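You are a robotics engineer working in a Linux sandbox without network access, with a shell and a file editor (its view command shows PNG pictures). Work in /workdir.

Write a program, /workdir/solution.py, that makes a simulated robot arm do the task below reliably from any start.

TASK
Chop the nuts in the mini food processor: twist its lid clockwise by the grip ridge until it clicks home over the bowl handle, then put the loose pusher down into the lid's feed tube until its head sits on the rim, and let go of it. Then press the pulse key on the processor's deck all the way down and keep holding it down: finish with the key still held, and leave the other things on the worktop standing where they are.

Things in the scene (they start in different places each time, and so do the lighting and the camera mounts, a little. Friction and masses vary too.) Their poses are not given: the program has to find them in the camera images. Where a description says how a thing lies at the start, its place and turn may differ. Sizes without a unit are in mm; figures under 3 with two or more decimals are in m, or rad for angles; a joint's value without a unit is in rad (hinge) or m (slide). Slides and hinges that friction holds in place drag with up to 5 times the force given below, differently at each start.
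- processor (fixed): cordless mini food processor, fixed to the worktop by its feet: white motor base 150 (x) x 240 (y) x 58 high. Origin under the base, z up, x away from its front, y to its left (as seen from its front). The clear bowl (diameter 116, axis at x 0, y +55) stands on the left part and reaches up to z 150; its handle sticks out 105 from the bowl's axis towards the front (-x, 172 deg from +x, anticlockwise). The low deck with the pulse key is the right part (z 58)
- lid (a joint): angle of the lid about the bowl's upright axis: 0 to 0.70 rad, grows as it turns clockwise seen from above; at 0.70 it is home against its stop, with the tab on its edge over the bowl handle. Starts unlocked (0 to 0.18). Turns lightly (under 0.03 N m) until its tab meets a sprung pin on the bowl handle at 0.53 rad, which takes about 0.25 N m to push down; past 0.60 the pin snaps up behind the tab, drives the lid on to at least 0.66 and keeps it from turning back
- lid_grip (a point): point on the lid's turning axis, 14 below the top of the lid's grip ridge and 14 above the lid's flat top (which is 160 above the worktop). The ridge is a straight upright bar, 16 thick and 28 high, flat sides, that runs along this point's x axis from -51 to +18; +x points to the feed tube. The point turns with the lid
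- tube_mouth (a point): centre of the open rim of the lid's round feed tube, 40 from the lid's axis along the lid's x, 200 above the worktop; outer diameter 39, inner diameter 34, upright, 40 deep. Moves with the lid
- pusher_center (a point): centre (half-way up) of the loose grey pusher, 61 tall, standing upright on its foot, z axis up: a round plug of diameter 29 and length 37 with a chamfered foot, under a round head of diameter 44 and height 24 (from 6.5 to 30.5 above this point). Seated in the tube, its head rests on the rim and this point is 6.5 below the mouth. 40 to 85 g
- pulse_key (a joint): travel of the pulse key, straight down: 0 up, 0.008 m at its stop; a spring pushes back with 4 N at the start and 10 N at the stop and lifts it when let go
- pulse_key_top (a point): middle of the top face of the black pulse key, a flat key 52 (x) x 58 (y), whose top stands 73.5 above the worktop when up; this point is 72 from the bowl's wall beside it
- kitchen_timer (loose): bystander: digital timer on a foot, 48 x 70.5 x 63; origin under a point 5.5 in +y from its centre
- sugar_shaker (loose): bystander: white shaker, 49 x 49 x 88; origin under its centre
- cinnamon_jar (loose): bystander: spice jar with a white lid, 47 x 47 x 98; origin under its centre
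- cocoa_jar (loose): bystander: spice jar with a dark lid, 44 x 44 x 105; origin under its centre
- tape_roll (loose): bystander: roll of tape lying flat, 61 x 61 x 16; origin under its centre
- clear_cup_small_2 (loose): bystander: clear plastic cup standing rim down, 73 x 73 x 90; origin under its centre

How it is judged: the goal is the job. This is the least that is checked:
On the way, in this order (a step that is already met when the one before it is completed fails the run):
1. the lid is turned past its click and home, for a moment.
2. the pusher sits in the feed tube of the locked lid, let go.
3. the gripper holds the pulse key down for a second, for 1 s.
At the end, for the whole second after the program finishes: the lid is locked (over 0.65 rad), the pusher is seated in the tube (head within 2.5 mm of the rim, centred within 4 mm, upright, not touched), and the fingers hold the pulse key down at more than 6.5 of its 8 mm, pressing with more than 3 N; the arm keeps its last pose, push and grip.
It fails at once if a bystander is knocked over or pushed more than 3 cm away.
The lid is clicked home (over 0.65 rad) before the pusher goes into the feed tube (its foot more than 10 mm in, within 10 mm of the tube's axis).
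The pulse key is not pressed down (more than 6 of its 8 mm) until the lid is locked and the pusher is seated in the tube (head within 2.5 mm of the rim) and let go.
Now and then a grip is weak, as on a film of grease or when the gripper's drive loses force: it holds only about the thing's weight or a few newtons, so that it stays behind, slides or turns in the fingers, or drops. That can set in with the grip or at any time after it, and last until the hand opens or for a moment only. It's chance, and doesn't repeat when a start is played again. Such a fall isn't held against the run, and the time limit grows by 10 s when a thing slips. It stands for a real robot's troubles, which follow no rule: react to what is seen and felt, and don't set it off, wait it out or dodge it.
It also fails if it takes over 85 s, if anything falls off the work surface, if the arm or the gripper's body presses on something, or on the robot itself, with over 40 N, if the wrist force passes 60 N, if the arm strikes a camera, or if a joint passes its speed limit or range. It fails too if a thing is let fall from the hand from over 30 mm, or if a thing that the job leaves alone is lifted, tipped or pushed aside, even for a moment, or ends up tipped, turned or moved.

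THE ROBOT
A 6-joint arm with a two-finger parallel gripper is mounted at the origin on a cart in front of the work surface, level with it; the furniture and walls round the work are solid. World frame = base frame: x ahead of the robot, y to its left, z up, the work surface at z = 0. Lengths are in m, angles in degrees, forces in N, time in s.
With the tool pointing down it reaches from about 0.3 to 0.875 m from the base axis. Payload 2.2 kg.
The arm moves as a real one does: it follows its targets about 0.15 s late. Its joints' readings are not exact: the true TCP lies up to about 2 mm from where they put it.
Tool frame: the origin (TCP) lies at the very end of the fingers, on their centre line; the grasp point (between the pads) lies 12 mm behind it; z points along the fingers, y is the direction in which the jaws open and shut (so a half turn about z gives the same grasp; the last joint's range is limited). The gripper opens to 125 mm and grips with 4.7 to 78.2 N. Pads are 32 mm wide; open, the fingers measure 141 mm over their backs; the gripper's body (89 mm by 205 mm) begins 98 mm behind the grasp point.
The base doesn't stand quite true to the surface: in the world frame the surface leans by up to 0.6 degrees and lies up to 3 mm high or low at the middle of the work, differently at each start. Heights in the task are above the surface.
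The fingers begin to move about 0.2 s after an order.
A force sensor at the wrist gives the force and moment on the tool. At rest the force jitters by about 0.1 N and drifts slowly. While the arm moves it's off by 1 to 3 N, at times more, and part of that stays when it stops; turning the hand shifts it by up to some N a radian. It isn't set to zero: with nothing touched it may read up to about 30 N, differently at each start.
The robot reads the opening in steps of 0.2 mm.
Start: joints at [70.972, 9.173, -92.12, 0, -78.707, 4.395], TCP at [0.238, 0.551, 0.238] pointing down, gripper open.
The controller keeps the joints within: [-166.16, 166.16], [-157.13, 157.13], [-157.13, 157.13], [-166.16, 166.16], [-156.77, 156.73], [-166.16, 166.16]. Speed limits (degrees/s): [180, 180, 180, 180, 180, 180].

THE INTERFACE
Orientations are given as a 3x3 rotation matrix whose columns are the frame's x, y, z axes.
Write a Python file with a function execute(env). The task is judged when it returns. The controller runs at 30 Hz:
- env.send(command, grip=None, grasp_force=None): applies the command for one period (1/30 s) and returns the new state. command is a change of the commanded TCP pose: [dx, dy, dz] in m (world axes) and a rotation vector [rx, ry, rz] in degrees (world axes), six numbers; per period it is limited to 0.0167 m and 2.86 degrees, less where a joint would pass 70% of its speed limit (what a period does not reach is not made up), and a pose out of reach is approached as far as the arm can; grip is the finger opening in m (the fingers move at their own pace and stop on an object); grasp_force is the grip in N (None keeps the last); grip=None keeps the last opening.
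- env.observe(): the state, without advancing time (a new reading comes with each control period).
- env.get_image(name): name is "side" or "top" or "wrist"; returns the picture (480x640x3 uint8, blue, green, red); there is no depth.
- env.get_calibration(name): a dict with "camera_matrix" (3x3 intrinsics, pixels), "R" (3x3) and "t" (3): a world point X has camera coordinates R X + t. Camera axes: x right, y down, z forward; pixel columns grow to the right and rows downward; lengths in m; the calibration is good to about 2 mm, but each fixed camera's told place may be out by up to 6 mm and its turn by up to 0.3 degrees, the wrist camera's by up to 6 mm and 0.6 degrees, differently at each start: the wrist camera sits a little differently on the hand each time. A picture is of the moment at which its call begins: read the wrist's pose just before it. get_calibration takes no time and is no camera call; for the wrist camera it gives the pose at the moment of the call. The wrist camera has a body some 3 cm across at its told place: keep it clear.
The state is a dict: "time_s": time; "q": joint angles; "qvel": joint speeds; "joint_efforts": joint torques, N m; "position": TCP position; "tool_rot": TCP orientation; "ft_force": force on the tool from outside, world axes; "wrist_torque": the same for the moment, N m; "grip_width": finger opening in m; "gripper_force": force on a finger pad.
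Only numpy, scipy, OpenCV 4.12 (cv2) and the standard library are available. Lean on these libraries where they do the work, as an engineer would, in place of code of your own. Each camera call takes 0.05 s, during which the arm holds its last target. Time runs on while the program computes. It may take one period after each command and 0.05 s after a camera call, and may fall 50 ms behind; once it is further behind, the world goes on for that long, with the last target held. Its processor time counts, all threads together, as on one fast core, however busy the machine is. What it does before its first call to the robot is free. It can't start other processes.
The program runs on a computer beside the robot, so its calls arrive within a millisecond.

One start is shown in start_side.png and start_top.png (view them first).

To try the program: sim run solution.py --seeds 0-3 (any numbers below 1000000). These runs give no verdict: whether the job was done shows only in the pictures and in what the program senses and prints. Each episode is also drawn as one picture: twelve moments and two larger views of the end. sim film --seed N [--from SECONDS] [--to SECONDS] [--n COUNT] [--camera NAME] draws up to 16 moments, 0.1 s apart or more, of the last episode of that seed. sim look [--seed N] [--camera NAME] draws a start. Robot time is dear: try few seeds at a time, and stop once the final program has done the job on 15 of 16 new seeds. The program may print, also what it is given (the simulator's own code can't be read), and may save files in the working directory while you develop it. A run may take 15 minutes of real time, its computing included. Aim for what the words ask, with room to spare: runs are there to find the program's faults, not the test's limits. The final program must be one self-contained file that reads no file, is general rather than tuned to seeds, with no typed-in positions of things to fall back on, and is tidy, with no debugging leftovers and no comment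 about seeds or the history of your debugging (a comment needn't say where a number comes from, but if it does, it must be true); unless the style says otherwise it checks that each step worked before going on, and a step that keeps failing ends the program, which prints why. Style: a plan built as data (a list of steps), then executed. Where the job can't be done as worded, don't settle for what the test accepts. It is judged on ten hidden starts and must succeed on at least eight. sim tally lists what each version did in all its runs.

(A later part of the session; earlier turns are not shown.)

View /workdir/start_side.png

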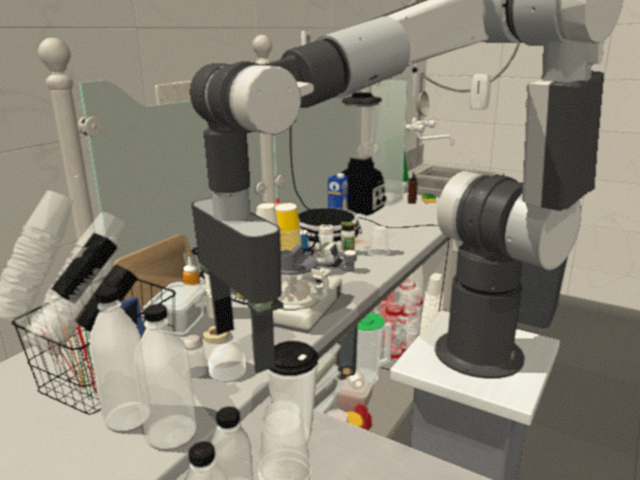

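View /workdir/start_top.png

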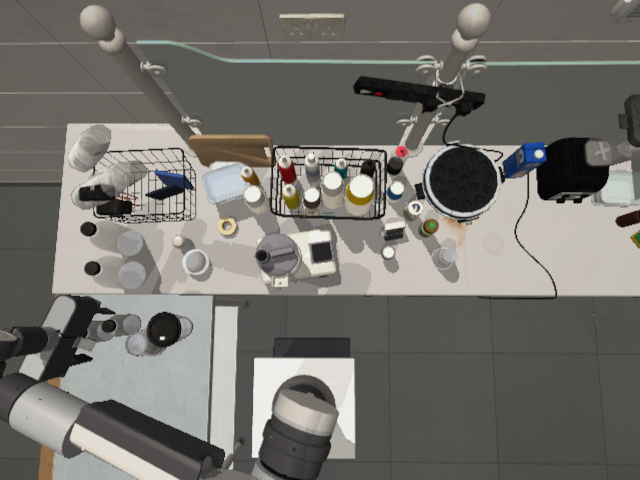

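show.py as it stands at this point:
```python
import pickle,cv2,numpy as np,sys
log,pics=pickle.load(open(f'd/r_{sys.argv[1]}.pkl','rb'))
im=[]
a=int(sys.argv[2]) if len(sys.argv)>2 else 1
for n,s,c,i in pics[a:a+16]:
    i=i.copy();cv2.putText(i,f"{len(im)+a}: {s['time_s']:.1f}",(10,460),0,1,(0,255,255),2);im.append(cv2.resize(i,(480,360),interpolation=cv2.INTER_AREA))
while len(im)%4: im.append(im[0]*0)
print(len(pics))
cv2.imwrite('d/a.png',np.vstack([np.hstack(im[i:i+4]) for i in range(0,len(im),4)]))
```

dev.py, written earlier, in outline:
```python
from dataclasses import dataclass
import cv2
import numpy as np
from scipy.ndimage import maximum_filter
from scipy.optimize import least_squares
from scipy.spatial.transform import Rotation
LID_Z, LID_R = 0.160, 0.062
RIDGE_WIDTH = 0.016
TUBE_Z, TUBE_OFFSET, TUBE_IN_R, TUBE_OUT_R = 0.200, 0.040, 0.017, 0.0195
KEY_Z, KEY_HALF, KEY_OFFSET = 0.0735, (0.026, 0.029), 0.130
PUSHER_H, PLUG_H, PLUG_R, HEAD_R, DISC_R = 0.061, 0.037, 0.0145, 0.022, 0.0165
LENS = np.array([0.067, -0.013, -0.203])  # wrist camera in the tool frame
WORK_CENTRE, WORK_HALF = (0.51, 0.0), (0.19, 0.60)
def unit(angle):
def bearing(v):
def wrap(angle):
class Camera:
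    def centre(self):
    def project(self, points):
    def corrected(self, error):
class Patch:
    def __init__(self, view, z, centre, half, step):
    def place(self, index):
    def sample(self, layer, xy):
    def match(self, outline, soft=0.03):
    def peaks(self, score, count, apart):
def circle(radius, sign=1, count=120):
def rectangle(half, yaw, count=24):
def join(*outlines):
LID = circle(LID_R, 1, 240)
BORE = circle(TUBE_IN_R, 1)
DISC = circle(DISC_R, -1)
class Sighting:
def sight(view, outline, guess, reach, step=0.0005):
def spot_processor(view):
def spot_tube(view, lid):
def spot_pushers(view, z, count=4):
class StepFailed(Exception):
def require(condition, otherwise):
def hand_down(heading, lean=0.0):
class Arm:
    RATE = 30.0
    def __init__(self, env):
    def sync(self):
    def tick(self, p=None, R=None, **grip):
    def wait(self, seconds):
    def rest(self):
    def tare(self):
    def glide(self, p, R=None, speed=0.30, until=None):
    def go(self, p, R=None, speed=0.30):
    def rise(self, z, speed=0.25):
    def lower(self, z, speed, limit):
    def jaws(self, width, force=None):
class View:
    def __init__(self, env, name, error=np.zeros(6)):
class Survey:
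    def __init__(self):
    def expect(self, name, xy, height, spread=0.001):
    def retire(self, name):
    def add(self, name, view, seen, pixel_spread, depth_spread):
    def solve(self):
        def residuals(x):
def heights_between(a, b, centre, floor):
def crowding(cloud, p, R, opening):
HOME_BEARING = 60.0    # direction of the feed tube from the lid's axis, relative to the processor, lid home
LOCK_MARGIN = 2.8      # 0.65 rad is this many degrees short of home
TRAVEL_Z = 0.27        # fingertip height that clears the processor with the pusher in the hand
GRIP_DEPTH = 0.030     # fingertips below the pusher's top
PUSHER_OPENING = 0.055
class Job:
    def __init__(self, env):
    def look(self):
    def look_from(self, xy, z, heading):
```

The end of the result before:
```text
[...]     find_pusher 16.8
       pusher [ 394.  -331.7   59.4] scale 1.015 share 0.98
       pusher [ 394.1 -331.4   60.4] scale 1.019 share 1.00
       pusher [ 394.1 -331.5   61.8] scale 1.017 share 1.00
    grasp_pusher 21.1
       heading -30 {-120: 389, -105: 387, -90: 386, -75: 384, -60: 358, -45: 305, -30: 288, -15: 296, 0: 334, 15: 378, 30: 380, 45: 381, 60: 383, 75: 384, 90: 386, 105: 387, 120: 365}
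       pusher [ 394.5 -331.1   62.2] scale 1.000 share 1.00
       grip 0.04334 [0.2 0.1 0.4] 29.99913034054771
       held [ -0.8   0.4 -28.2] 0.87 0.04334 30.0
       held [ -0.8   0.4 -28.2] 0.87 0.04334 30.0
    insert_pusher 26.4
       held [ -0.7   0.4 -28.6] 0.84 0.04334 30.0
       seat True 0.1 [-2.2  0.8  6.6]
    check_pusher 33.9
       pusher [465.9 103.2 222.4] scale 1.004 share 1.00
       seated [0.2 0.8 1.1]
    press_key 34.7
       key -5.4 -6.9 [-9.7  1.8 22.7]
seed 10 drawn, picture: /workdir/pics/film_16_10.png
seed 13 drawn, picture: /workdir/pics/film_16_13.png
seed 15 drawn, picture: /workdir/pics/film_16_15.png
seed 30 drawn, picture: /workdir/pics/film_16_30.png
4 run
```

```bash
cd /workdir; python3 show.py 11332 0; cat > off.py <<'E'
import pickle,numpy as np,cv2
import importlib,sys
import dev
from dev import *
np.set_printoptions(suppress=True,linewidth=200)
class E:
    def __init__(s,p): s.p=p
    def observe(s): return s.p[1]
    def get_calibration(s,n): return s.p[2]
    def get_image(s,n): return s.p[3]
def load(tag): return pickle.load(open(f'd/r_{tag}.pkl','rb'))
def view(p,err=np.zeros(6)): return View(E(p),p[0],err)
def er(a,b): return np.r_[np.radians(a),np.array(b)/1e3]
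E
python3 - <<'E'
from off import *
import time
out=[]
for tag,e,xy in (('38902',er([-.08,-.19,.07],[-4.6,2.9,1.9]),(.535,-.2635)),('18744',er([.16,.15,.22],[2.2,1.3,-1.7]),(.524,-.354)),('86559',er([.25,-.31,0],[-.2,3,3.9]),(.394,-.331))):
    log,pics=load(tag);V=[view(p,e) for p in pics[6:9]]
    t=time.time();c=np.vstack([heights_between(V[1],v,np.array(xy),0) for v in V[::2]]);print(time.time()-t,len(c))
    o=np.zeros((480,480,3),np.uint8)+40
    col=cv2.applyColorMap((c[:,2]/.25*255).clip(0,255).astype(np.uint8)[:,None],cv2.COLORMAP_JET)[:,0]
    i=(240-(c[:,:2]-xy)*1000).astype(int);ok=(i>=0).all(1)&(i<480).all(1);o[i[ok,0],i[ok,1]]=col[ok]
    out.append(np.hstack([V[1].image,o]));print(c[c[:,2]>.14][:,0].min() if (c[:,2]>.14).any() else 0,np.percentile(c[:,2],[99,100]))
cv2.imwrite('d/b.png',np.vstack(out))
E
```

View /workdir/d/a.png

View /workdir/d/b.png

```text
13
0.16169500350952148 54412
0.5889601020357391 [0.20714486 0.21512467]
0.16021251678466797 43866
0.5554353086172215 [0.1697158  0.23853799]
0.15575456619262695 15475
0.34011491080561235 [0.28830151 0.29091705]
```

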